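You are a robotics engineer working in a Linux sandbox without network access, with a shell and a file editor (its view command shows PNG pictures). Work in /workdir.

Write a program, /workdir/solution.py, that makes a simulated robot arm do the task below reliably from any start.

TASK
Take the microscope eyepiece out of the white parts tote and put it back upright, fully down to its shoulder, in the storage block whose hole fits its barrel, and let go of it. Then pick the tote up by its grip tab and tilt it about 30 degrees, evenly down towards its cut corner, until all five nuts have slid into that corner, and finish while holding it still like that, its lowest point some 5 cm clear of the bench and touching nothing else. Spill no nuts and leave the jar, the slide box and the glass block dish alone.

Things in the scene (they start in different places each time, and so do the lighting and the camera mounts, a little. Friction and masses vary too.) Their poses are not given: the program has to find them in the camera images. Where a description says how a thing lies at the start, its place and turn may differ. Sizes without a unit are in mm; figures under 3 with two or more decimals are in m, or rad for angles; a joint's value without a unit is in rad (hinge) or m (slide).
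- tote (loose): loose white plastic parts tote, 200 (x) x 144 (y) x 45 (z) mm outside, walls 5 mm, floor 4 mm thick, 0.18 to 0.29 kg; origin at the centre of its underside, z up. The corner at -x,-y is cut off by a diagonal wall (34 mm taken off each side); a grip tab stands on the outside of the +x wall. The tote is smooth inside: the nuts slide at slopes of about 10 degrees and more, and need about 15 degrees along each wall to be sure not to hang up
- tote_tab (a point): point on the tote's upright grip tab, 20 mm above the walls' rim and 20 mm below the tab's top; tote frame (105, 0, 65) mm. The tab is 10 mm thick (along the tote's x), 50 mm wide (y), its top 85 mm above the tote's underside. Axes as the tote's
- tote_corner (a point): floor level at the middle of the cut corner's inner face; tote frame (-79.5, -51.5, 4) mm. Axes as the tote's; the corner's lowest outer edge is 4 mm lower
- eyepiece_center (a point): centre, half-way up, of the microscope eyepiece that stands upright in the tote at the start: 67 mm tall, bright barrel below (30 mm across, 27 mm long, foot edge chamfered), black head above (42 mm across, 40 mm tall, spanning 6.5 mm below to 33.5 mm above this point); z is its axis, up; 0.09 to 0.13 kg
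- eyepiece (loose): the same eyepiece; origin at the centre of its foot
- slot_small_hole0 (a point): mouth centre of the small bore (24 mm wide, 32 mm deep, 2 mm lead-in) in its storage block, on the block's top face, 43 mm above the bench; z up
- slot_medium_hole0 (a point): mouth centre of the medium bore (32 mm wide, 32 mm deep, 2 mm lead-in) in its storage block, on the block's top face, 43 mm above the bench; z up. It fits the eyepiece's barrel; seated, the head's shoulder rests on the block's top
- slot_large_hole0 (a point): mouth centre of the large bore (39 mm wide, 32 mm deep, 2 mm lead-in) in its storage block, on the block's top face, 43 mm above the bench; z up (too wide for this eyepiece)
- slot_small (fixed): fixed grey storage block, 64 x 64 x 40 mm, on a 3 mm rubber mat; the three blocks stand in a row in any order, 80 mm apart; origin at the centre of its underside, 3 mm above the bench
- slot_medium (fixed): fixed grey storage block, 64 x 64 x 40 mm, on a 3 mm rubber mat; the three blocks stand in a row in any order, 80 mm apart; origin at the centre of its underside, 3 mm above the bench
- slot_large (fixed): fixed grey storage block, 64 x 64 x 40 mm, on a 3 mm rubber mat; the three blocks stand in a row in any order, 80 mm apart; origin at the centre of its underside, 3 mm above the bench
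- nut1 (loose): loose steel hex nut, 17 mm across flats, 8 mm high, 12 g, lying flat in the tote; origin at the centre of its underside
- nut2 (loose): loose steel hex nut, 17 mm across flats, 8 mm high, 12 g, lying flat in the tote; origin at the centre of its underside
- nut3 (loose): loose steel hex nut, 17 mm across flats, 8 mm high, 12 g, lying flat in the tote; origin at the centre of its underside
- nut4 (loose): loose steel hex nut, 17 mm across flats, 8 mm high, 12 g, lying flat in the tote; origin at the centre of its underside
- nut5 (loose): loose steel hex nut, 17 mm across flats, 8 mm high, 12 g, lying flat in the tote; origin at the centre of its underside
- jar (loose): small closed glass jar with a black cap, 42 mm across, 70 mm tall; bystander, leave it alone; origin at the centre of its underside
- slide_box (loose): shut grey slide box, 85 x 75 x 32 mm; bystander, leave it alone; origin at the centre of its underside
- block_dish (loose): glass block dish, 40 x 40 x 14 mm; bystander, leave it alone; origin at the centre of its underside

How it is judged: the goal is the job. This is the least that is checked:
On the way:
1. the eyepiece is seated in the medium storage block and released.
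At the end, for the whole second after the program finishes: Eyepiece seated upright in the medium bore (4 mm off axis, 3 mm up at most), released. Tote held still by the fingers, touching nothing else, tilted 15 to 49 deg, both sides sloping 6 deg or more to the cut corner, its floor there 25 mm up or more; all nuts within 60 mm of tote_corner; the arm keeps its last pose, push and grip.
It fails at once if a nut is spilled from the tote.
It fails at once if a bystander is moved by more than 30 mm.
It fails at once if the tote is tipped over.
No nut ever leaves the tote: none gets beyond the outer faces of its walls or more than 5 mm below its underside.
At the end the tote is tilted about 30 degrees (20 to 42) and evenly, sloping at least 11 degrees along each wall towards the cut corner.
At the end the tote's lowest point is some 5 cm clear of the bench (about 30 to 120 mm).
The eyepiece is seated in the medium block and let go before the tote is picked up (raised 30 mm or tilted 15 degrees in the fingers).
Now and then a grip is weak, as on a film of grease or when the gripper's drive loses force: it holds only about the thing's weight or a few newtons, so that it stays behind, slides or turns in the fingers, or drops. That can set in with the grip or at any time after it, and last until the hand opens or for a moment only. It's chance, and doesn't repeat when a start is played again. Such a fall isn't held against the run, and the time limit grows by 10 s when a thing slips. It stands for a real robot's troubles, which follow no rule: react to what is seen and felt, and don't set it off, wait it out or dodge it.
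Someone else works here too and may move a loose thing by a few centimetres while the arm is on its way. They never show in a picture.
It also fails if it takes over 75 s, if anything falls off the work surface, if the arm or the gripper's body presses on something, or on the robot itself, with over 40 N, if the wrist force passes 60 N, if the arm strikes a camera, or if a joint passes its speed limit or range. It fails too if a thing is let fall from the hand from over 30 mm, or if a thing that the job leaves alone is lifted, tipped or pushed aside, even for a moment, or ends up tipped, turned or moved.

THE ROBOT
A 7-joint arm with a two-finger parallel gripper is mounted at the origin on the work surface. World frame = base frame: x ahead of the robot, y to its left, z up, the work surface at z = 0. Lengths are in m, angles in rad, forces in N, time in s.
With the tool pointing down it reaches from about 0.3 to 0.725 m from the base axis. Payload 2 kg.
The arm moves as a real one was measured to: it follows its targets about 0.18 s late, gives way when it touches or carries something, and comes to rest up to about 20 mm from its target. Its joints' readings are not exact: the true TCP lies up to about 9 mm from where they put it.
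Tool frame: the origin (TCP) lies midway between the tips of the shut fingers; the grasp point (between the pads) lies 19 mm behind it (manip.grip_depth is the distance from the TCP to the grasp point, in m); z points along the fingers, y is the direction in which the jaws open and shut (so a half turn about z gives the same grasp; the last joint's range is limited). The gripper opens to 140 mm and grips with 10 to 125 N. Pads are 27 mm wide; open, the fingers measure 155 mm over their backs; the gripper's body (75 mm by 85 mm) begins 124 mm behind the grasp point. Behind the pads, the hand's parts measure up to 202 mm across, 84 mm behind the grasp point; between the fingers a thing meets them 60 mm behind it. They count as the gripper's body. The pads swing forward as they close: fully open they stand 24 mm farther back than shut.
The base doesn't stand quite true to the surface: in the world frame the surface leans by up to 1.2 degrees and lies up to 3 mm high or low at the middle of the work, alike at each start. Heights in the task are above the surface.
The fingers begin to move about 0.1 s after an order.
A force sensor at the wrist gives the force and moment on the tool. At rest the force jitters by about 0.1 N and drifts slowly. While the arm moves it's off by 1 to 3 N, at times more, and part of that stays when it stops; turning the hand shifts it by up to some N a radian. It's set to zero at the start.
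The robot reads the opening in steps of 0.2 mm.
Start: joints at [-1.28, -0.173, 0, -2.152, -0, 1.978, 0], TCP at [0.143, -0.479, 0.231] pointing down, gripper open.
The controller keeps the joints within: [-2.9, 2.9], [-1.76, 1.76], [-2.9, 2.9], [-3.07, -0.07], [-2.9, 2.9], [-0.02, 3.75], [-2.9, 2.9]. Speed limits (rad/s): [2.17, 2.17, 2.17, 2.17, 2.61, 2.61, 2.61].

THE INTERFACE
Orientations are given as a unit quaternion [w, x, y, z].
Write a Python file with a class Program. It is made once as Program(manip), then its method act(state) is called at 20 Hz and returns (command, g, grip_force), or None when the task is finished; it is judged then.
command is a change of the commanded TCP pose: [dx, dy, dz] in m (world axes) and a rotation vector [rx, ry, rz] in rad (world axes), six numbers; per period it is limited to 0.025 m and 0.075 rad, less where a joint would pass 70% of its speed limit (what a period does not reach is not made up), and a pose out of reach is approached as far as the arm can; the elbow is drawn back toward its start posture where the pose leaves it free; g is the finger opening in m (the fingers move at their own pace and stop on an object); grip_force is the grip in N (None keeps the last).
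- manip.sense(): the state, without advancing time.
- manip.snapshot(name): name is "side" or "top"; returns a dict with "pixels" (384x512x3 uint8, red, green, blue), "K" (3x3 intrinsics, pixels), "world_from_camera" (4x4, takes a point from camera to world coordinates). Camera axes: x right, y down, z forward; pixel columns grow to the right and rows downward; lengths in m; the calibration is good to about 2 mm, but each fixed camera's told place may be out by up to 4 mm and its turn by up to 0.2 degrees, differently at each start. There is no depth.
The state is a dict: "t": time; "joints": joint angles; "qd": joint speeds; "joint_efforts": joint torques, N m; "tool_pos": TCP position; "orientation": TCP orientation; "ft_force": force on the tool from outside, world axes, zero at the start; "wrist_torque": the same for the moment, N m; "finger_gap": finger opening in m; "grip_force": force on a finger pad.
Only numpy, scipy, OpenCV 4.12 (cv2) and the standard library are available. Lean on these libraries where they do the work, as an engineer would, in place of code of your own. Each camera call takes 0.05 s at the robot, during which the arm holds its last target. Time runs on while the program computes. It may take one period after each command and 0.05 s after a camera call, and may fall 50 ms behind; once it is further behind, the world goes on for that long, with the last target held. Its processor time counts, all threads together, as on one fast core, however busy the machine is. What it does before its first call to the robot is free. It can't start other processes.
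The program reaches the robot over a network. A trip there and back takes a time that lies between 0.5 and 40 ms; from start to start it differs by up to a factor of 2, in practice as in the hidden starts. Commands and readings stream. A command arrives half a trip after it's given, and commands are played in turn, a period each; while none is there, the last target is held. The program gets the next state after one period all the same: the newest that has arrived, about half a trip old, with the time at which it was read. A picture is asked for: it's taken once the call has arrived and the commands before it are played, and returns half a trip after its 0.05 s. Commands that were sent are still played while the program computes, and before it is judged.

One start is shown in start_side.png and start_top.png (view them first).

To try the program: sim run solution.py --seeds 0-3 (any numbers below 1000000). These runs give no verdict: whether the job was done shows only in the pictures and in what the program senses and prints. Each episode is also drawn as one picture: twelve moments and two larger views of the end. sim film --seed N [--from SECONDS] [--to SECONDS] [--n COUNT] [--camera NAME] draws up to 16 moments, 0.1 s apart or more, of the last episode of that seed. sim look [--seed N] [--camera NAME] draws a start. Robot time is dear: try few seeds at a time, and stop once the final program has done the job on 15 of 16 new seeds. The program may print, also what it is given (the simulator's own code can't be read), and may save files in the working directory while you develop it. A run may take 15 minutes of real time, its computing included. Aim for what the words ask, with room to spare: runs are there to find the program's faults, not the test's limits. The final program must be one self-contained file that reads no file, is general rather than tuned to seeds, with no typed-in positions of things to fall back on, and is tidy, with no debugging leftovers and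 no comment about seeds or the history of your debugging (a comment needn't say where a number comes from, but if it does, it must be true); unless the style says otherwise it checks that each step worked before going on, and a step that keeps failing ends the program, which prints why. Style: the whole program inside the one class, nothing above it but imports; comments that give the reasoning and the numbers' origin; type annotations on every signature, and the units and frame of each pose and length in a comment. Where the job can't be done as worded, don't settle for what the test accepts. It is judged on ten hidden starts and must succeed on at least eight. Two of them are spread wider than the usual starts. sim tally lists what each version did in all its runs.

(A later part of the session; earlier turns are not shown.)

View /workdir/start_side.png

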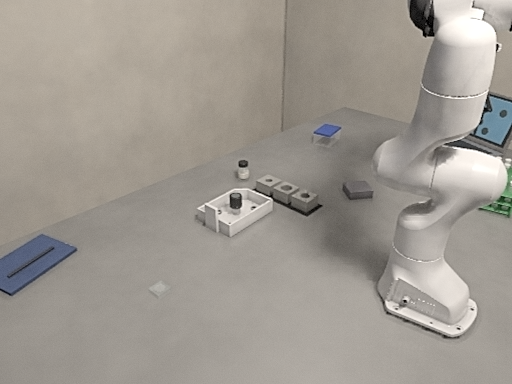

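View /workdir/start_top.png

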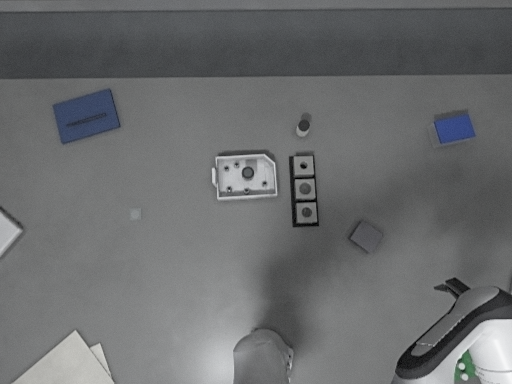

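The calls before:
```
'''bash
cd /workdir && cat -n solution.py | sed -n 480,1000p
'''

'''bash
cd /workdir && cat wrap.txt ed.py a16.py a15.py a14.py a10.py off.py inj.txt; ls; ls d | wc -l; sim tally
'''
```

```text
   480	        yield
   481	        error = self._hand_error(grasp.translation)
   482	        grasp = self._moved(grasp, -error)
   483	        yield from self._move(self._moved(grasp, 0.045 * self.UP), speed=0.15)
   484	        for tries_left in (2, 1, 0):
   485	            yield from self._move(grasp, speed=0.06, touchy=True)
   486	            yield from self._settle(0.0015, touchy=True)
   487	            self._check_unmoved(thing, outline._replace(view=self._look("side")))
   488	            yield
   489	            yield from self._close(self._moved(thing, -error), width)
   490	            try:
   491	                yield from trial()
   492	                return
   493	            except self.Setback as why:
   494	                if self.held is None or not tries_left:
   495	                    raise
   496	                print(f"Gripping again, {self.state['t']:.1f} s: {why}")
   497	            yield from self._lower(grasp.translation[2] + 0.001, 5.0, 0.05)
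   498	            yield from self._release()
   499	
   500	    def _close(self, thing: Pose, width: float) -> Iterator[None]:
   501	        """Closes gently on a thing, whose pose is given as the joints would measure it."""
   502	        self.servoed[:] = False
   503	        for opening in np.arange(self.opening, 0, -0.005):
   504	            self.opening = opening
   505	            yield
   506	            if self.state["grip_force"] > 10:
   507	                break
   508	        self.opening = 0.0
   509	        yield from self._wait(0.25)
   510	        self.servoed[:] = True
   511	        self.held_gap = self.state["finger_gap"]
   512	        held = self.tcp.inv() * thing
   513	        gripped = held.apply([self.TAB_X if width == self.TAB_THICKNESS else 0.0, 0, 0])
   514	        self.held = self._moved(held, -gripped * [0, 1, 0])   # the jaws centre what they grip
   515	        # The pads give: in a firm grip the gap reads 3 to 4 mm less than the part.
   516	        if not width - 0.006 < self.held_gap < width + 0.0005:
   517	            raise self.Setback(f"the fingers closed to {self.held_gap * 1e3:.1f} mm "
   518	                               f"on a part {width * 1e3:.0f} mm wide")
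   519	
   520	    def _lift(self, height: float, speed: float) -> Iterator[None]:
   521	        """Raises what is held by `height` (m), stopping at once if the grip fades."""
   522	        for _ in chain(self._move(self._moved(self.ref, height * self.UP), speed),
   523	                       self._wait(0.25)):
   524	            self._check_grip()
   525	            yield
   526	
   527	    def _check_held(self) -> None:
   528	        if self.held is not None and self.state["finger_gap"] < 0.4 * self.held_gap:
   529	            self.held, self.opening = None, 0.03
   530	            self.ref = self.tcp
   531	            self.servoed[:] = True
   532	            raise self.Setback("it dropped out of the fingers")
   533	
   534	    def _check_grip(self) -> None:
   535	        self._check_held()
   536	        if self.state["grip_force"] < 0.6 * self.grip_force:
   537	            raise self.Setback(f"the grip has faded to {self.state['grip_force']:.0f} N")
   538	
   539	    def _release(self) -> Iterator[None]:
   540	        self.held, self.opening = None, self.held_gap + 0.024
   541	        self.servoed[:] = False
   542	        self.ref = Pose.from_components(self.tcp.translation, self.ref.rotation)
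   543	        yield from self._wait(0.4)
   544	        self.servoed[:] = True
   545	
   546	    # ------------------------------------------------------------------ motion
   547	
   548	    def _start_servo(self) -> None:
   549	        self.ref = self.tcp        # where the TCP should be
   550	        self.sent = self.tcp       # the sum of the commands given
   551	        self.expected = self.tcp   # the reference after the arm's lag
   552	        self.delayed = deque([self.tcp] * 4, maxlen=4)
   553	        # Corrections of the reference: world x, y, z in m, then a rotation vector.
   554	        self.integral, self.proportional = np.zeros(6), np.zeros(6)
   555	        self.servoed = np.ones(6, bool)   # an axis that is off keeps its correction and yields
   556	
   557	    def _servo(self) -> np.ndarray:
   558	        """The command that makes the arm follow `ref`, with a PI loop against its friction.
   559	
   560	        The lag (four periods, then half the rest each period) was fitted to logged moves.
   561	        That model is only good to some mm at speed, so the loop fades out there.
   562	        """
   563	        step = self._difference(self.delayed[0], self.expected) / 2
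   564	        self.delayed.append(self.ref)
   565	        self.expected = self._stepped(self.expected, step)
   566	        cap = np.repeat([0.005, 0.02], 3)
   567	        error = np.clip(self._difference(self.expected, self.tcp), -cap, cap)
   568	        error /= 1 + np.sum((step / cap) ** 2)
   569	        self.integral = np.clip(self.integral + 2.5 * self.PERIOD * error * self.servoed,
   570	                                -5 * cap, 5 * cap)
   571	        self.proportional = np.where(self.servoed, 0.5 * error, self.proportional)
   572	        command = self._difference(
   573	            self._stepped(self.ref, self.integral + self.proportional), self.sent)
   574	        command /= max(1, np.linalg.norm(command[:3]) / 0.024, np.linalg.norm(command[3:]) / 0.072)
   575	        self.sent = self._stepped(self.sent, command)
   576	        return command
   577	
   578	    def _move(self, goal: Pose, speed: float = 0.27, turn_rate: float = 0.85,
   579	              pivot: np.ndarray = np.zeros(3), touchy: bool = False) -> Iterator[None]:
   580	        """Eases the TCP to `goal` at a mean `speed` (m/s) or `turn_rate` (rad/s), the point
   581	        `pivot` (tool frame) going straight. A `touchy` move stops at a light contact."""
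   582	        start, tare = self.ref, self.force
   583	        first, last = start.apply(pivot), goal.apply(pivot)
   584	        turn = self._difference(goal, start)[3:]
   585	        wrist = (self.state["joints"][6] - turn[2]
   586	                 + self._bearing(goal.translation) - self._bearing(start.translation))
   587	        if abs(wrist) > 2.85 and abs(turn[2]) > 1:   # the last joint must go the long way round
   588	            turn *= 1 - 2 * np.pi / np.linalg.norm(turn)
   589	        duration = 0.25 + max(np.linalg.norm(last - first) / speed,
   590	                              np.linalg.norm(turn) / turn_rate)
   591	        for u in np.linspace(0, 1, round(duration / self.PERIOD) + 1)[1:]:
   592	            u = u * u * (3 - 2 * u)
   593	            rotation = Rotation.from_rotvec(u * turn) * start.rotation
   594	            self.ref = Pose.from_components(first + u * (last - first) - rotation.apply(pivot),
   595	                                            rotation)
   596	            yield
   597	            self._watch(tare, touchy)
   598	
   599	    def _settle(self, tolerance: float, touchy: bool = False) -> Iterator[None]:
   600	        """Waits, 1.2 s at most, until the TCP stays within `tolerance` (m) of the reference."""
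   601	        tare, calm = self.force, 0
   602	        for _ in range(round(1.2 / self.PERIOD)):
   603	            yield
   604	            self._watch(tare, touchy)
   605	            miss = self._difference(self.ref, self.tcp)
   606	            near = np.linalg.norm(miss[:3]) < tolerance and np.linalg.norm(miss[3:]) < 0.012
   607	            calm = calm + 1 if near else 0
   608	            if calm == 3:
   609	                return
   610	
   611	    def _watch(self, tare: np.ndarray, touchy: bool) -> None:
   612	        # The sensor is off by 1 to 3 N in motion; 25 N is well under the 40 N allowed.
   613	        self._check_held()
   614	        if np.linalg.norm(self.force) > 25 or (touchy and np.linalg.norm(self.force - tare) > 6):
   615	            self.ref = self.tcp
   616	            raise self.Setback("the hand ran into something")
   617	
   618	    def _lower(self, floor: float, force: float, speed: float) -> Generator[None, None, bool]:
   619	        """Goes down at `speed` (m/s) until it meets `force`, at most to world height `floor`."""
   620	        self._stop_vertically()
   621	        self.servoed[:] = True
   622	        yield from self._wait(0.15)
   623	        tare = self.force
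   624	        while self.force[2] - tare[2] < force and self.force[2] < 20:
   625	            if self.tcp.translation[2] < floor:
   626	                break
   627	            self.ref = self._moved(self.ref, -speed * self.PERIOD * self.UP)
   628	            yield
   629	        self._stop_vertically()
   630	        return bool(self.tcp.translation[2] >= floor)
   631	
   632	    def _stop_vertically(self) -> None:
   633	        self.ref = self._moved(self.ref, self.UP * (self.tcp.translation - self.ref.translation))
   634	
   635	    def _wait(self, duration: float) -> Iterator[None]:
   636	        for _ in range(round(duration / self.PERIOD)):
   637	            yield
   638	
   639	    # ------------------------------------------------------------------ hand poses and places
   640	
   641	    def _down(self, point: np.ndarray, yaw: float) -> Pose:
   642	        """The TCP at `point`, pointing down, the tool's x at `yaw` from the world's."""
   643	        return Pose.from_components(point, Rotation.from_euler("xz", [np.pi, yaw]))
   644	
   645	    def _facing(self, point: np.ndarray) -> Pose:
   646	        """The TCP at `point`, pointing down, so that the side camera looks between the jaws."""
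   647	        return self._down(point, self._bearing(point - self._eye(self.side)))
   648	
   649	    def _leaning(self, point: np.ndarray, lean: float) -> Rotation:
   650	        """Jaws opening towards the base, the hand leaning by `lean` to the arm's left."""
   651	        jaws = self.ref.rotation.apply([0, 1, 0])
   652	        radial = self._unit(point * [1, 1, 0])
   653	        yaw = self._bearing(radial) + np.copysign(np.pi / 2, jaws @ radial)
   654	        return Rotation.from_rotvec(-lean * radial) * self._down(point, yaw).rotation
   655	
   656	    def _pick_yaw(self, yaw: float, here: np.ndarray, turn: float, there: np.ndarray) -> float:
   657	        """`yaw` or its opposite, whichever keeps the last joint further from its stops when a
   658	        thing gripped `here` is turned by `turn` and brought `there`."""
   659	        def strain(option: float) -> float:
   660	            # Pointing down, the last joint's angle is the arm's bearing less the tool's yaw.
   661	            joint = self._wrap(self._bearing(here) - option)
   662	            return max(abs(joint), abs(joint - turn + self._bearing(there) - self._bearing(here)))
   663	        return min(yaw, yaw + np.pi, key=strain)
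   664	
   665	    def _towards_tote(self, point: np.ndarray) -> float:
   666	        """How far `point` lies from the bore (0) towards the tote's first place (1)."""
   667	        line = (self.anchor - self.bore.translation)[:2]
   668	        return float(np.clip((point - self.bore.translation)[:2] @ line / (line @ line), -0.3, 1.3))
   669	
   670	    def _bench(self, point: np.ndarray) -> float:
   671	        """World height of the bench under `point`."""
   672	        at_bore = self.bore.translation[2] - self.BLOCK_TOP
   673	        return at_bore + self._towards_tote(point) * (self.anchor[2] - at_bore)
   674	
   675	    def _hand_error(self, point: np.ndarray) -> np.ndarray:
   676	        """Seen less measured place of the hand near `point`; nil at the bore by registration."""
   677	        if self.hand_error is None:
   678	            return np.zeros(3)
   679	        return self._towards_tote(point) * self.hand_error
   680	
   681	    def _clear_spot(self, near: np.ndarray, radii: np.ndarray, bearings: np.ndarray,
   682	                    room: float, for_tote: bool) -> np.ndarray:
   683	        """The place (z = 0), among the given radii and bearings from the base, that is nearest
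   684	        to `near` and has `room` (m) around it, or else comes closest to having it."""
   685	        # A top-hat shows all that is small and 4 % brighter than the bench, even the glass dish.
   686	        grey = self._map(self.top, np.log(cv2.GaussianBlur(self.top.grey, (0, 0), 1.2)), 0.01)
   687	        bright = cv2.morphologyEx(grey, cv2.MORPH_TOPHAT, np.ones((17, 17)))
   688	        free = (cv2.morphologyEx(bright, cv2.MORPH_OPEN, np.ones((4, 4))) < 0.04).astype(np.uint8)
   689	        origin = [self.MAP_X[0], self.MAP_Y[0]]
   690	        for polygon, pose, value in ((self.TOTE_OUTER * 1.25, self.tote, int(for_tote)),
   691	                                     (self.row, self.bore, 0)):
   692	            corners = pose.apply(np.c_[polygon, np.zeros(len(polygon))])[:, :2]
   693	            cv2.fillPoly(free, [np.rint((corners - origin) / self.CELL).astype(np.int32)], value)
   694	        space = cv2.distanceTransform(free, cv2.DIST_L2, 5) * self.CELL
   695	        spots = np.array([(r * np.cos(b), r * np.sin(b), 0) for r, b in product(radii, bearings)])
   696	        column, row = np.rint((spots[:, :2] - origin) / self.CELL).astype(int).T
   697	        cost = np.linalg.norm(spots - near, axis=1) + 10 * np.maximum(room - space[row, column], 0)
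   698	        return spots[np.argmin(cost)]
   699	
   700	    # ------------------------------------------------------------------ finding things
   701	
   702	    def _find_blocks(self) -> tuple[Pose, np.ndarray]:
   703	        """The medium bore by the top camera, and the three blocks' edges in its frame."""
   704	        places = self.BLOCK_PLACES
   705	        squares = np.concatenate([self._polygon(self._rectangle(x, 0.032, 0.032), 0, 0.008)
   706	                                  for x in places])
   707	        row = self._search(squares, self.BLOCK_TOP, range(-90, 90, 5))
   708	        row, score = self._fit([self.Outline(self.top, squares)], row, self._planar(0.008, 0.07))
   709	        if score < 0.3:   # clear views score 0.55 to 0.7
   710	            raise self.Setback("the top camera does not show the storage blocks")
   711	        radii = [max(np.arange(0.009, 0.023, 0.001), key=lambda r: self._score(
   712	            self.Outline(self.top, self._hole(x, r)), row, np.zeros((1, 6)))[0]) for x in places]
   713	        places = places[np.argsort(radii)]   # small, medium, large
   714	        edges = np.concatenate([squares] + [self._hole(x, r) for x, r in
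   715	                                            zip(places, (0.0125, 0.0165, 0.020))])
   716	        edges[:, 0, 0] -= places[1]
   717	        self.row = self._rectangle(-places[1], 0.112, 0.032)   # the row's footprint, bore frame, m
   718	        return row * Pose.from_translation([places[1], 0, 0]), edges
   719	
   720	    def _find_tote(self) -> None:
   721	        rim = self.tote_edges[self.tote_edges[:, 0, 2] == self.RIM]
< truncated lines 243-303 >
...pictures, with their scores and the best first, within
   783	        20 mm and a yaw of `turn` of the guesses."""
   784	        def both(pose: Pose) -> list[Program.Outline]:
   785	            return outlines(self.top, pose) + outlines(self.side, pose)
   786	
   787	        nudges, rough = self._grid(0.02, 0.004), []
   788	        for guess in guesses:
   789	            scores = self._mean_score(both(guess), guess, nudges)
   790	            pose = self._stepped(guess, nudges[scores.argmax()])
   791	            if possible is None or possible(pose):
   792	                rough.append((pose, scores.max()))
   793	        rough.sort(key=lambda r: -r[1])
   794	        return sorted((self._fit(both(pose), pose, self._planar(0.005, turn))
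   795	                       for pose, _ in rough[:count]), key=lambda f: -f[1])
   796	
   797	    def _dark_spots(self, height: float) -> list[np.ndarray]:
   798	        """Each picture's darkest spots 28 to 68 mm wide, taken to lie `height` (m) above the
   799	        bench or, within the tote, above its floor."""
   800	        level = self.bore.translation[2] - self.BLOCK_TOP + height
   801	        disc = cv2.getStructuringElement(cv2.MORPH_ELLIPSE, (7, 7))
   802	        reach = np.hypot(self.MAP_X[None], self.MAP_Y[:, None])
   803	        spots = []
   804	        for view in (self.top, self.side):
   805	            image = cv2.GaussianBlur(self._map(view, view.relative, level), (0, 0), 1)
   806	            dark = cv2.morphologyEx(image, cv2.MORPH_BLACKHAT, np.ones((17, 17)))
   807	            dark = cv2.GaussianBlur(cv2.morphologyEx(dark, cv2.MORPH_OPEN, disc), (0, 0), 3)
   808	            row, column = np.nonzero((dark == maximum_filter(dark, 9)) & (dark > 0.08)
   809	                                     & (reach > 0.28) & (reach < 0.9))
   810	            for k in np.argsort(-dark[row, column])[:7]:
   811	                spot = np.array([self.MAP_X[column[k]], self.MAP_Y[row[k]], level])
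   812	                in_tote = self._inside(self.TOTE_OUTER, self.tote, spot) > 0
   813	                spot[2] = height + (self.tote.translation[2] + self.FLOOR if in_tote
   814	                                    else self._bench(spot))
   815	                spots.append(spot)
   816	        return spots
   817	
   818	    def _find_hand(self, view: View, freedom: list[np.ndarray]) -> Pose:
   819	        """The TCP as the side camera sees it; the fingers must face it, 42 mm apart."""
   820	        # The black fingers' outline as measured in pictures: tool frame, mm. The camera looks
   821	        # down on them, so the lower edges it sees are those of the near face, x = -13.5.
   822	        edges = []
   823	        for k in (-1, 1):
   824	            edges += [[(0, k * 22, -z), (0, k, 0), (0, 0, 1)] for z in range(0, 70, 4)]
   825	            edges += [[(0, k * 28.2, -z), (0, -k, 0), (0, 0, 1)] for z in range(0, 27, 4)]
   826	            edges += [[(0, k * 33.5, -z), (0, -k, 0), (0, 0, 1)] for z in range(36, 60, 4)]
   827	            edges += [[(-13.5, k * y, 0), (0, 0, -1), (0, 1, 0)] for y in (24.5, 25, 25.5)]
   828	            edges += [[(-13.5, k * y, -74), (0, 0, -1), (0, 1, 0)] for y in range(39, 50, 2)]
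   829	        edges = np.array(edges) * [[1e-3], [1], [1]]
   830	        seen, score = self._fit([self.Outline(view, edges)], self.tcp, freedom, effort=3)
   831	        if score < 0.25:   # clear views score 0.5 to 0.7
   832	            raise self.Setback("the side camera does not show the fingers")
   833	        return seen
   834	
   835	    # ------------------------------------------------------------------ checks by eye
   836	
   837	    def _check_unmoved(self, thing: Pose, outline: Outline) -> None:
   838	        """The outline must still fit best at the known place, as nearly as it did in the
   839	        survey, and a good part as well as it did then (the hand hides some of it)."""
   840	        shifts = self._grid(0.06, 0.003)
   841	        near = np.linalg.norm(shifts, axis=1) < 0.007
   842	        now, before = (self._score(outline._replace(view=view), thing, shifts)
   843	                       for view in (outline.view, self.side))
   844	        if now[near].max() < before[near].max() * max(0.85 * now.max() / before.max(), 0.4):
   845	            raise self.Setback("it is no longer where it was seen")
   846	
   847	    def _eyepiece_sag(self) -> float:
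   848	        """How far (m) the held eyepiece is seen below where the hand should have it."""
   849	        view = self._look("side")
   850	        pose = self._moved(self.tcp * self.held, self._hand_error(self.tcp.translation))
   851	        seen, _ = self._fit([self._head(view, pose)], pose,
   852	                            [self._slide(0, 0, 0.022),
   853	                             self._slide(*0.005 * self._across(view, pose.translation))])
   854	        return float(pose.translation[2] - seen.translation[2])
   855	
   856	    def _locate_held_tote(self) -> tuple[Pose, View]:
   857	        """The held tote by both cameras, and the top picture. Small departures from where the
   858	        hand should have it are the joints' error; large ones are a slip."""
   859	        views = self._look("top"), self._look("side")
   860	        self._check_held()
   861	        expected = self.tcp * self.held
   862	        outlines = [self.Outline(view, np.concatenate(
   863	            [self.tote_edges, self._tote_skirt(view, expected)])) for view in views]
   864	        # The joints' error at the grip and here can add up to some 25 mm.
   865	        shifts = np.concatenate([self._grid(0.030, 0.003) + self._slide(0, 0, z)
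   866	                                 for z in np.arange(-0.015, 0.007, 0.003)])
   867	        rough = self._stepped(expected, shifts[self._mean_score(outlines, expected, shifts).argmax()])
   868	        fits = [self._fit(outlines, rough, np.diag([0.006] * 3 + [0.06] * 3))]
   869	        # A slipped tote half fits the expected pose, so the ways it can turn about the tab
   870	        # (rolled either way, or drooping; degrees) are tried as well.
   871	        tab = Pose.from_translation([self.TAB_X, 0, self.RIM + 0.02])
   872	        for slip in ((0, 0), (-9, 0), (9, 0), (-20, 0), (20, 0), (0, -9)):
   873	            turn = Pose.from_rotation(Rotation.from_euler("xy", slip, degrees=True))
   874	            fits.append(self._fit(outlines, expected * tab * turn * tab.inv(),
   875	                                  self._planar(0.02, 0.06) + [self._slide(0, 0, 0.016)]))
   876	        seen, _ = max(fits, key=lambda f: f[1])
   877	        for span in (1.0, 0.4):
   878	            seen, score = self._fit(outlines, seen, span * np.diag([0.008] * 3 + [0.1, 0.1, 0.04]))
   879	        lean = np.linalg.norm(seen.rotation.apply(self.UP) - expected.rotation.apply(self.UP))
   880	        sag = expected.apply(self.LOW_EDGE)[2] - seen.apply(self.LOW_EDGE)[2]
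   881	        # Within these bounds each wall still slopes 15 degrees and the corner is 37 mm up.
   882	        # A held tote, half hidden by the arm, scores 0.13 to 0.28.
   883	        if score < 0.07 or lean > np.radians(5.5) or sag > 0.018:
   884	            raise self.Setback("the tote has shifted in the fingers")
   885	        return seen, views[0]
   886	
   887	    def _find_nuts(self, tote: Pose, top: View) -> np.ndarray:
   888	        """The nuts seen near the held tote's cut corner: tote frame, m, from that corner."""
   889	        # The plane of the nuts' tops in 1 mm cells; beyond 80 mm from the corner is the hand.
   890	        x, y = np.meshgrid(np.arange(-0.11, 0.02, 0.001), np.arange(-0.082, 0.045, 0.001))
   891	        cells = np.stack([x, y, np.full_like(x, self.FLOOR + 0.008)], -1)
   892	        points = tote.apply(cells.reshape(-1, 3)).reshape(cells.shape)
   893	        image = np.log(self._sample(top.grey, self._project(top, points)))
   894	        # A nut's hole is a dark dot. The Hessian's lesser eigenvalue is large only at dots, not
   895	        # along walls or shadows: 0.1 to 0.25 for a nut, under 0.09 elsewhere.
   896	        xx, yy, xy = (9 * gaussian_filter(image, 3, order) for order in ((0, 2), (2, 0), (1, 1)))
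   897	        dots = (xx + yy) / 2 - np.hypot((xx - yy) / 2, xy)
   898	        peaks = ((dots == maximum_filter(dots, 15)) & (dots > 0.06) & (x > -0.097) & (y > -0.069)
   899	                 & (np.linalg.norm(cells - self.CORNER, axis=-1) < 0.08))
   900	        nuts = cells[peaks][np.argsort(-dots[peaks])[:5]] - self.CORNER
   901	        # The dot is the hole's far wall, some 4 mm beyond the nut's centre.
   902	        sight = self._unit(tote.inv().apply(self._eye(top)) * [1, 1, 0])
   903	        return (nuts + 0.004 * sight)[:, :2]
   904	
   905	    # ------------------------------------------------------------------ outlines
   906	
   907	    def _rectangle(self, x: float, half_x: float, half_y: float) -> np.ndarray:
   908	        return np.array([(-1, -1), (1, -1), (1, 1), (-1, 1)]) * [half_x, half_y] + [x, 0]
   909	
   910	    def _polygon(self, corners: np.ndarray, z: float, spacing: float) -> np.ndarray:
   911	        """Edge points round a level polygon, dark on the right of the way round."""
   912	        edges = []
   913	        for a, b in zip(corners, np.roll(corners, -1, 0)):
   914	            count = max(1, round(np.linalg.norm(b - a) / spacing))
   915	            tx, ty = self._unit(b - a)
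   916	            edges += [[(*(a + u * (b - a)), z), (ty, -tx, 0), (tx, ty, 0)]
   917	                      for u in (np.arange(count) + 0.5) / count]
   918	        return np.array(edges)
   919	
   920	    def _circle(self, x: float, radius: float) -> np.ndarray:
   921	        angles = np.linspace(0, 2 * np.pi, 18, endpoint=False)
   922	        return np.c_[x + radius * np.cos(angles), radius * np.sin(angles)]
   923	
   924	    def _hole(self, x: float, radius: float) -> np.ndarray:
   925	        return self._polygon(self._circle(x, radius)[::-1], 0, 1)
   926	
   927	    def _tote_skirt(self, view: View, tote: Pose) -> np.ndarray:
   928	        """The bottom edges of the outer walls that face the camera."""
   929	        edges = self._polygon(self.TOTE_OUTER, 0, 0.012)
   930	        sight = self._unit(tote.inv().apply(self._eye(view)))
   931	        facing = edges[:, 1] @ sight > 0.2
   932	        edges[:, 1] = -self.UP
   933	        return edges[facing]
   934	
   935	    def _cylinder(self, view: View, pose: Pose, radius: float, low: float,
   936	                  high: float) -> np.ndarray:
   937	        """Silhouette of a dark cylinder from `low` to `high` along the z axis of `pose`."""
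   938	        sight = pose.inv().apply(self._eye(view))
   939	        left = self._unit(np.cross(self.UP, sight))
   940	        angles = (np.arange(24)[:, None] + 0.5) * np.pi / 12
   941	        outward = np.cos(angles) * left + np.sin(angles) * np.cross(left, self.UP)
   942	        arcs = radius * outward + self.UP * np.where(np.sin(angles) * sight[2] > 0, low, high)
   943	        sides = [k * radius * left + z * self.UP
   944	                 for k, z in product((-1, 1), np.linspace(low, high, 8)[1:-1])]
   945	        points = np.r_[arcs, sides]
   946	        tangents = np.r_[np.cross(self.UP, outward), [self.UP] * len(sides)]
   947	        return np.stack([points, (self.UP * (low + high) / 2 - points) / radius, tangents], 1)
   948	
   949	    def _head(self, view: View, pose: Pose) -> Outline:
   950	        """The eyepiece's black head, less what the standing tote's tab and walls hide of it."""
   951	        # It looks 0.7 mm smaller all round than it is. Its lens, paler and 30 mm across in the
   952	        # pictures, still shows when a glint wipes out the top of the silhouette.
   953	        half = self.HEAD_HALF - 0.0007
   954	        edges = self._cylinder(view, pose, self.HEAD_RADIUS - 0.0007, -half, half)
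   955	        if self._unit(pose.inv().apply(self._eye(view)))[2] > 0.35:
   956	            edges = np.r_[edges, self._polygon(self._circle(0, 0.015), self.HEAD_HALF, 1)]
   957	        points = (self.tote.inv() * pose).apply(edges[:, 0])
   958	        sight = self._unit(self.tote.inv().apply(self._eye(view)) - points[0])
   959	        x, y, z = (points[:, None] + np.arange(0.01, 0.2, 0.002)[:, None] * sight).T
   960	        tab = (abs(x - self.TAB_X) < 0.007) & (abs(y) < 0.028) & (z < self.TAB_TOP + 0.003)
   961	        wall = (abs(np.maximum(abs(x) - 0.0975, abs(y) - 0.0695)) < 0.0025) & (z < self.RIM)
   962	        visible = ~(tab | wall).any(0)
   963	        return self.Outline(view, edges[visible] if visible.sum() > 10 else edges)
   964	
   965	    def _fallen(self, view: View, pose: Pose) -> list[Outline]:
   966	        """Head and barrel. The shiny barrel may be lighter or darker than what it lies on."""
   967	        barrel = self._cylinder(view, pose, 0.015, -self.FOOT, -self.HEAD_HALF)
   968	        head = self._head(view, pose)
   969	        return [head, self.Outline(view, barrel[barrel[:, 0, 2] < -0.022], False)]
   970	
   971	    # ------------------------------------------------------------------ cameras and fitting
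   972	
   973	    def _look(self, camera: str) -> View:
   974	        shot = self.manip.snapshot(camera)
   975	        # The offset keeps the noise of black parts from blowing up in ratios and logarithms.
   976	        grey = cv2.cvtColor(shot["pixels"], cv2.COLOR_RGB2GRAY).astype(np.float32) + 10
   977	        relative = cv2.GaussianBlur(grey, (0, 0), 0.6) / cv2.blur(grey, (41, 41))
   978	        mount = shot["world_from_camera"]
   979	        return self.View(camera, grey, relative, shot["K"] @ mount[:3, :3].T, mount[:3, 3])
   980	
   981	    def _eye(self, view: View) -> np.ndarray:
   982	        return view.told_eye + self.shift[view.camera]
   983	
   984	    def _across(self, view: View, point: np.ndarray) -> np.ndarray:
   985	        """The level direction at right angles to the camera's line of sight to `point`."""
   986	        return self._unit(np.cross(self.UP, point - self._eye(view)))
   987	
   988	    def _project(self, view: View, points: np.ndarray) -> np.ndarray:
   989	        pixels = (points - self._eye(view)) @ view.projection.T
   990	        return pixels[..., :2] / pixels[..., 2:]
   991	
   992	    def _sample(self, image: np.ndarray, pixels: np.ndarray) -> np.ndarray:
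   993	        return cv2.remap(image, pixels.astype(np.float32), None, cv2.INTER_LINEAR,
   994	                         borderMode=cv2.BORDER_REPLICATE)
   995	
   996	    def _map(self, view: View, image: np.ndarray, height: float) -> np.ndarray:
   997	        """An image of `view`, redrawn on the map's grid at world `height`."""
   998	        points = np.stack(np.broadcast_arrays(self.MAP_X[None], self.MAP_Y[:, None], height), -1)
   999	        return self._sample(image, self._project(view, points))
  1000
```

```text

import pickle, time as _t, sys as _s
_P=Program
class Program(_P):
    def __init__(s,m):
        np.set_printoptions(precision=1,suppress=True,linewidth=200)
        s._L=[]; s._V=[]; s._F=[]; s._raw=m
        class M:
            def snapshot(_,n):
                sh=m.snapshot(n); s._V.append((n,sh,s.state,dict(s.shift),_s._getframe(2).f_code.co_name)); return sh
        super().__init__(M())
    def n(s,*a): print('%.2f'%s.state['t'],*[('%.3g'%x if isinstance(x,float) else x) for x in a])
    def _fit(s,o,p,f,effort=1):
        r=super()._fit(o,p,f,effort); who=_s._getframe(1).f_code.co_name
        s._F.append((who,s.state['t'],len(s._V),r[0].as_matrix(),r[1]))
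        if who in('_eyepiece_sag',): d=s._difference(r[0],p); s.n(who,d[2]*1e3)
        return r
    def _find_eyepiece(s):
        r=super()._find_eyepiece(); s.n('eye',r.translation*1e3,r.rotation.apply(s.UP),'over tote',(r.translation[2]-s.tote.translation[2])*1e3,'vs bore',(r.translation-s.bore.translation)*1e3,np.array([f[4] for f in s._F[-4:]])*100,"jar",s.jar is not None); return r
    def _find_tote(s):
        super()._find_tote(); s.n('tote',s.tote.translation*1e3,s.tote.rotation.as_euler('zyx',True)[0],s._F[-1][4])
    def _check_unmoved(s,thing,o):
        sh=s._grid(.06,.003); near=np.linalg.norm(sh,axis=1)<.007; sc=s._score(o,thing,sh); b=s._score(o._replace(view=s.side),thing,sh[near]).max()
        if sc[near].max()<.95*sc.max() or sc[near].max()<.6*b: s.n('unmoved near %.2f far %.2f before %.2f'%(sc[near].max(),sc[~near].max(),b),sh[sc.argmax(),:2]*1e3)
        super()._check_unmoved(thing,o)
    def _insert(s,m):
        t=s.state['t']; s._ins=(t,m.translation)
        try: yield from super()._insert(m)
        finally: s.n('insert took',s.state['t']-t,m.rotation.inv().apply(s.tcp.translation-m.translation)*1e3,s.force)
    def _way_is_clear(s,e,spot,turn):
        r=super()._way_is_clear(e,spot,turn); s.n('spot',spot*1e3,np.degrees(turn),'clear',r); return r
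    def _close(s,*t):
        yield from super()._close(*t); s.n('closed',s.held_gap*1e3,s.state['grip_force'],s.held.translation*1e3,'q7',s.state['joints'][6])
    def _find_nuts(s,*a):
        r=super()._find_nuts(*a); s.n('NUTS',np.sort(np.linalg.norm(r,axis=1)*np.sign(r[:,1]-r[:,0]))*1e3); return r
    def _locate_held_tote(s):
        ex=s.tcp*s.held
        try: return super()._locate_held_tote()
        finally:
            t=Pose.from_matrix(s._F[-1][3]); d=s._difference(t,ex)
            s.n('held',d[:3]*1e3,np.degrees(d[3:]),s._F[-1][4],'slopes',np.degrees(np.arcsin(t.rotation.inv().apply(s.UP)[:2])),'low',(t.apply(s.LOW_EDGE)[2]-s._bench(t.translation))*1e3)
    def _close(s,*t):
        yield from super()._close(*t); s.n('closed',s.held_gap*1e3,s.state['grip_force'],'q7',s.state['joints'][6])
    def act(s,st):
        o=None
        try:
            if getattr(s,'held',None) is not None and st['grip_force']<.7*s.grip_force and s._L[-1]['grip_force']>=.7*s.grip_force: s.n('!!WEAK')
            o=super().act(st); s._L.append(dict(st,ref=s.ref.translation,trim=s.integral.copy(),op=s.opening)); return o
        finally:
            if o is None or (st['t']>73.5 and not hasattr(s,'_d') and not setattr(s,'_d',1)):
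                fn='d/r%d.pkl'%(_t.time_ns()//1000%10**10); print(fn); pickle.dump((s._L,s._V,s._F),open(fn,'wb'))
class Ed:
    def __init__(s): s.s=open('/workdir/solution.py').read()
    def rep(s,x,y):
        assert s.s.count(x)==1,(s.s.count(x),x)
        s.s=s.s.replace(x,y)
    def span(s,a,b,y):
        i=s.s.index(a); j=s.s.index(b,i); s.s=s.s[:i]+y+s.s[j:]
    def save(s):
        open('/workdir/solution.py','w').write(s.s); open('/workdir/dev.py','w').write(s.s+open('/workdir/wrap.txt').read())
from off import *
ims=[]
for f in sorted(glob.glob('d/r[89]*')):
  L,V,F=pickle.load(open(f,'rb')); P=Program(None)
  h=list({x[2]:x for x in F if x[0]=='_locate_held_tote'}.values())
  h=[x for x in h if Pose.from_matrix(x[3]).rotation.apply(P.UP)[2]<.95]
  for x in (h[-3:] if '9239492337' in f else h[-1:]):
    t=Pose.from_matrix(x[3]); P.shift=V[x[2]-1][3]; top=mkview(P,V[x[2]-2])
    X,Y=np.meshgrid(np.arange(-.115,.02,.001),np.arange(-.087,.048,.001)); c=np.stack([X,Y,0*X+.009],-1)
    fl=np.log(P._sample(top.grey,P._project(top,t.apply(c.reshape(-1,3)).reshape(c.shape))))
    xx,yy,xy=(gaussian_filter(fl,2.2,order=o)*2.2**2 for o in((0,2),(2,0),(1,1)))
    b=np.abs(np.abs(xx+yy)/2-np.hypot((xx-yy)/2,xy))
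    k=cv2.getStructuringElement(cv2.MORPH_ELLIPSE,(17,17)).astype(np.float32); b=cv2.filter2D(b,-1,k/k.sum())
    D=np.hypot(X+.0795,Y+.0515); b0=b.copy(); b=b*((X>-.089)&(Y>-.061)&(X+Y>-.122)&(D<.078)); out=[]
    im=cv2.cvtColor(cv2.resize(np.clip((fl-fl.max()+1.6)*160,0,255).astype(np.uint8),None,fx=2,fy=2),cv2.COLOR_GRAY2BGR)
    m=b>.45*b.max(); ext=D[m].max(); far=b[D>ext+.008].max() if (D>ext+.008).any() else 0
    for j,i in np.argwhere(m^(cv2.erode(m.astype(np.uint8),None)>0)): im[2*j,2*i]=(0,0,255)
    n=np.linalg.norm(P._find_nuts(t,top),axis=1)*1e3
    print(f,len(n),'dots %.0f ext %.0f max %.3f far %.2f area %d'%(n.max(),ext*1e3,b.max(),far/b.max(),m.sum()))
    ims.append(im)
ims+=[0*ims[0]]*(-len(ims)%7)
cv2.imwrite('z.png',np.vstack([np.hstack(ims[i:i+7]) for i in range(0,len(ims),7)]))
from off import *
import sys
ims=[]
for arg in sys.argv[1:]:
  f,*ks=arg.split(':')
  L,V,F=pickle.load(open(f'd/{f}.pkl','rb')); P=Program(None)
  h=list({x[2]:x for x in F if x[0]=='_locate_held_tote'}.values())
  for k in ks or [-1]:
    x=h[int(k)]; t=Pose.from_matrix(x[3]); P.shift=V[x[2]-1][3]; top,side=mkview(P,V[x[2]-2]),mkview(P,V[x[2]-1])
    n=P._find_nuts(t,top); pts=t.apply(np.c_[n,np.full(len(n),.008)]+P.CORNER)
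    E=np.r_[P.tote_edges,P._tote_skirt(side,t)]
    ims.append(np.hstack([crop(P,side,t.apply([0,0,.03]),100,90,5,[t.apply(E[:,0])]),crop(P,top,t.apply([-.03,-.01,.02]),75,75,6,[t.apply(P.tote_edges[:,0]),pts])]))
ims+=[0*ims[0]]*(len(ims)%2)
cv2.imwrite('z.png',np.vstack([np.hstack(ims[i:i+2]) for i in range(0,len(ims),2)]))
from off import *
import sys
ims=[]
for f in 'r8997018026 r9007798244 r9001761593 r9014371896 r9060257452 r9040431360'.split():
    L,V,F=pickle.load(open(f'd/{f}.pkl','rb')); P=Program(None); P.shift=V[3][3]
    P.top,P.side=mkview(P,V[0]),mkview(P,V[1]); P.bore,_=P._find_blocks(); P.bore=Pose.from_matrix([x for x in F if x[0]=='_register'][-1][3])
    P.bores=P.bore.apply([(P.row[:,0].mean()+x,0,0) for x in P.BLOCK_PLACES]); P._find_tote(); P.anchor=P.tote.translation
    for k in [k for k,v in enumerate(V) if v[4]=='_survey' and v[0]=='top'][:2]:
        P.top,P.side=mkview(P,V[k]),mkview(P,V[k+1]); P._find_tote(); P.jar=P._find_jar()
        try: e=P._find_eyepiece()
        except P.Setback: print(f,'none'); ims.append(np.zeros((300,600,3),np.uint8)); continue
        print(f,e.translation*1e3,e.rotation.apply(P.UP))
        ims.append(np.hstack([crop(P,v,e.translation,50,50,6,[e.apply(o.edges[:,0]) for o in P._fallen(v,e)]) for v in(P.top,P.side)]))
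cv2.imwrite('z.png',np.vstack([np.hstack(ims[i:i+3]) for i in range(0,12,3)]))
from off import *
import sys
for f in sys.argv[1:]:
  L,V,F=pickle.load(open(f'd/{f}.pkl','rb')); P=Program(None)
  h=[x for x in F if x[0]=='_locate_held_tote']
  for x in h[1:4:2]:
    P=Program(None); t=Pose.from_matrix(x[3]); P.shift=V[x[2]-1][3]; vs={'top':mkview(P,V[x[2]-2]),'side':mkview(P,V[x[2]-1])}
    P._look=lambda n:vs[n]; P._check_held=lambda:None; out=[]; o=Program._fit
    def w(*a,**k):
        r=o(P,*a,**k); P.sc=r[1]; return r
    P._fit=w; T=Pose.from_translation([.105,0,.07]); t0=time.time()
    for name,rv,d in[('ok',[0,0,0],[0,0,0]),('ok',[2,-2,2],[.008,.01,0]),('ok',[-3,1,-2],[-.01,-.008,.003]),('r+',[10,0,0],[0,0,0]),('r-',[-10,0,0],[0,0,0]),('r+',[20,0,0],[0,0,0]),('r-',[-20,0,0],[0,0,0]),('p',[0,9,0],[0,0,0]),('p',[0,15,0],[0,0,0]),('z',[0,0,0],[0,0,.025])]:
        P.tcp=t*T*Pose.from_components(d,Rotation.from_rotvec(rv,degrees=True))*T.inv(); P.held=Pose.identity()
        try: P._locate_held_tote(); out.append('%s:PASS%.2f(%.0f)'%(name,P.sc,np.degrees((P.tote.rotation*t.rotation.inv()).magnitude())))
        except P.Setback: out.append('%s:x%.2f'%(name,P.sc))
    print(*out,'%.2f'%((time.time()-t0)/10))
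import pickle,glob,time,numpy as np,cv2
from solution import *
np.set_printoptions(precision=1,suppress=True,linewidth=200)
def mkview(P,v):
    if isinstance(v,tuple):
        class M:
            def snapshot(_,n): return v[1]
        P.manip=M(); return P._look(v[0])
    g=cv2.cvtColor(v['raw'],cv2.COLOR_RGB2GRAY).astype(np.float32)+10
    return P.View(v['name'],g,v['img'],v['M'],v['told'])
def crop(P,v,c,w,h,k,pts=()):
    c0=P._project(v,c).astype(int)-[w//2,h//2]; im=cv2.resize(cv2.getRectSubPix(v.grey-10,(w,h),tuple(c0+[(w-1)/2,(h-1)/2])),None,fx=k,fy=k,interpolation=cv2.INTER_CUBIC)
    im=cv2.cvtColor(np.clip(im*255/np.percentile(im,99.8),0,255).astype(np.uint8),cv2.COLOR_GRAY2BGR)
    for p in pts:
        for q in (P._project(v,p)-c0+.5)*k-.5: cv2.circle(im,tuple(np.rint(q).astype(int)),1,(0,0,255),-1)
    return im
if __name__=='__main__':
  ims=[]
  for f in 'r7600758120 r7603990359 r7602369039 r7602613320 r7617226463 r7616611214 r7413879855 r7412384207 r7410409179 r7414374054'.split():
    L,V,K=pickle.load(open(f'd/{f}.pkl','rb')); P=Program(None); P.shift=V[-1][2]
    P.top,P.side=[mkview(P,v[0]) for v in V[:2]]; P.bore,_=P._find_blocks(); P.bores=P.bore.apply([(P.row[:,0].mean()+x,0,0) for x in P.BLOCK_PLACES]); P._find_tote(); P.anchor=P.tote.translation
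    o=P._fit; sc=[]
    def w(*a,**k):
        r=o(*a,**k); sc.append('%.2f'%r[1]); return r
    P._fit=w; P.jar=P._find_jar(); e=P._find_eyepiece(); print(f,'first',(e.translation-P.tote.translation)*1e3,P.jar*1e3,*sc)
    P.top,P.side=[mkview(P,v[0]) for v in (V[6:8] if K else V[-2:])]; P._find_tote(); sc.clear(); t=time.time();P.jar=P._find_jar()
    try: e=P._find_eyepiece()
    except P.Setback: print('NOT FOUND')
    print('  ',e.translation*1e3,e.rotation.apply(P.UP),*sc,'%.2fs'%(time.time()-t),P._is_seated(e),P.jar*1e3)
    ims.append(np.hstack([crop(P,v,e.translation,50,50,6,[e.apply(o.edges[:,0]) for o in P._fallen(v,e)]) for v in(P.top,P.side)]))
  ims+=[0*ims[0]]*2
  cv2.imwrite('z.png',np.vstack([np.hstack(ims[i:i+3]) for i in range(0,12,3)]))

_Q=Program
class Program(_Q):
    MODE='@'
    def act(s,st):
        o=super().act(st)
        if o is None: return o
        c,g,f=o; h=s.held is not None; z=st['tool_pos'][2]
        if not hasattr(s,'_k'): s._k=0; s._n=0
        if s.MODE=='eye' and h and s.held_gap>.02 and s._k==0 and z>.12:
            s._n+=1
            if s._n>6+int(s.anchor[0]*1e4)%3*7: s._k=1; s.n('INJECT drop')
        if s.MODE=='tote' and h and s.held_gap<.02 and s._k==0 and z>.09:
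            s._n+=1
            if s._n>25+int(s.anchor[0]*1e4)%3*45: s._k=1; s.n('INJECT',s.tcp.rotation.apply(s.UP))
        if 0<s._k<(5 if s.MODE=='eye' else 4): s._k+=1; g=s.held_gap+(.012 if s.MODE=='eye' else .005)
        return c,g,f
a1.py
a10.py
a11.py
a12.py
a13.py
a14.py
a15.py
a16.py
a2.py
a3.py
a4.py
a5.py
a6.py
a7.py
a8.py
a9.py
base.py
cap.py
d
dev.py
dev2.py
ed.py
ex1.py
inj.txt
k1.py
k2.py
m_side.png
m_top.png
mont.py
off.py
pics
solution.py
start_side.png
start_top.png
v1.py
wrap.txt
z.png
z2.png
58
version 1, cap.py: 12 runs, on seeds 0-11; peak wrist force 0 N, highest fall 0 mm, largest shift of a thing to be left alone 0 mm
version 2, ex1.py: 2 runs, on seeds 0-1; peak wrist force 23 N, highest fall 0 mm, largest shift of a thing to be left alone 0 mm
version 3, dev.py: 4 runs, on seeds 0-3; peak wrist force 12 N, highest fall 4 mm, largest shift of a thing to be left alone 0 mm
version 4, dev.py: 6 runs, on seeds 4-9; peak wrist force 10 N, highest fall 75 mm, largest shift of a thing to be left alone 0 mm
version 5, dev.py: 8 runs, on seeds 0-7; peak wrist force 11 N, highest fall 2 mm, largest shift of a thing to be left alone 0 mm
version 6, dev.py: 8 runs, on seeds 0,3,7-12; peak wrist force 12 N, highest fall 2 mm, largest shift of a thing to be left alone 0 mm
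version 7, dev.py: 8 runs, on seeds 3,8,11,13-17; peak wrist force 12 N, highest fall 3 mm, largest shift of a thing to be left alone 0 mm
version 8, dev2.py: 6 runs, on seeds 5-6,9,14,16-17; peak wrist force 28 N, highest fall 757 mm, largest shift of a thing to be left alone 6 mm
version 9, dev2.py: 6 runs, on seeds 18-23; peak wrist force 12 N, highest fall 41 mm, largest shift of a thing to be left alone 0 mm
The program as it stands hasn't run.
```

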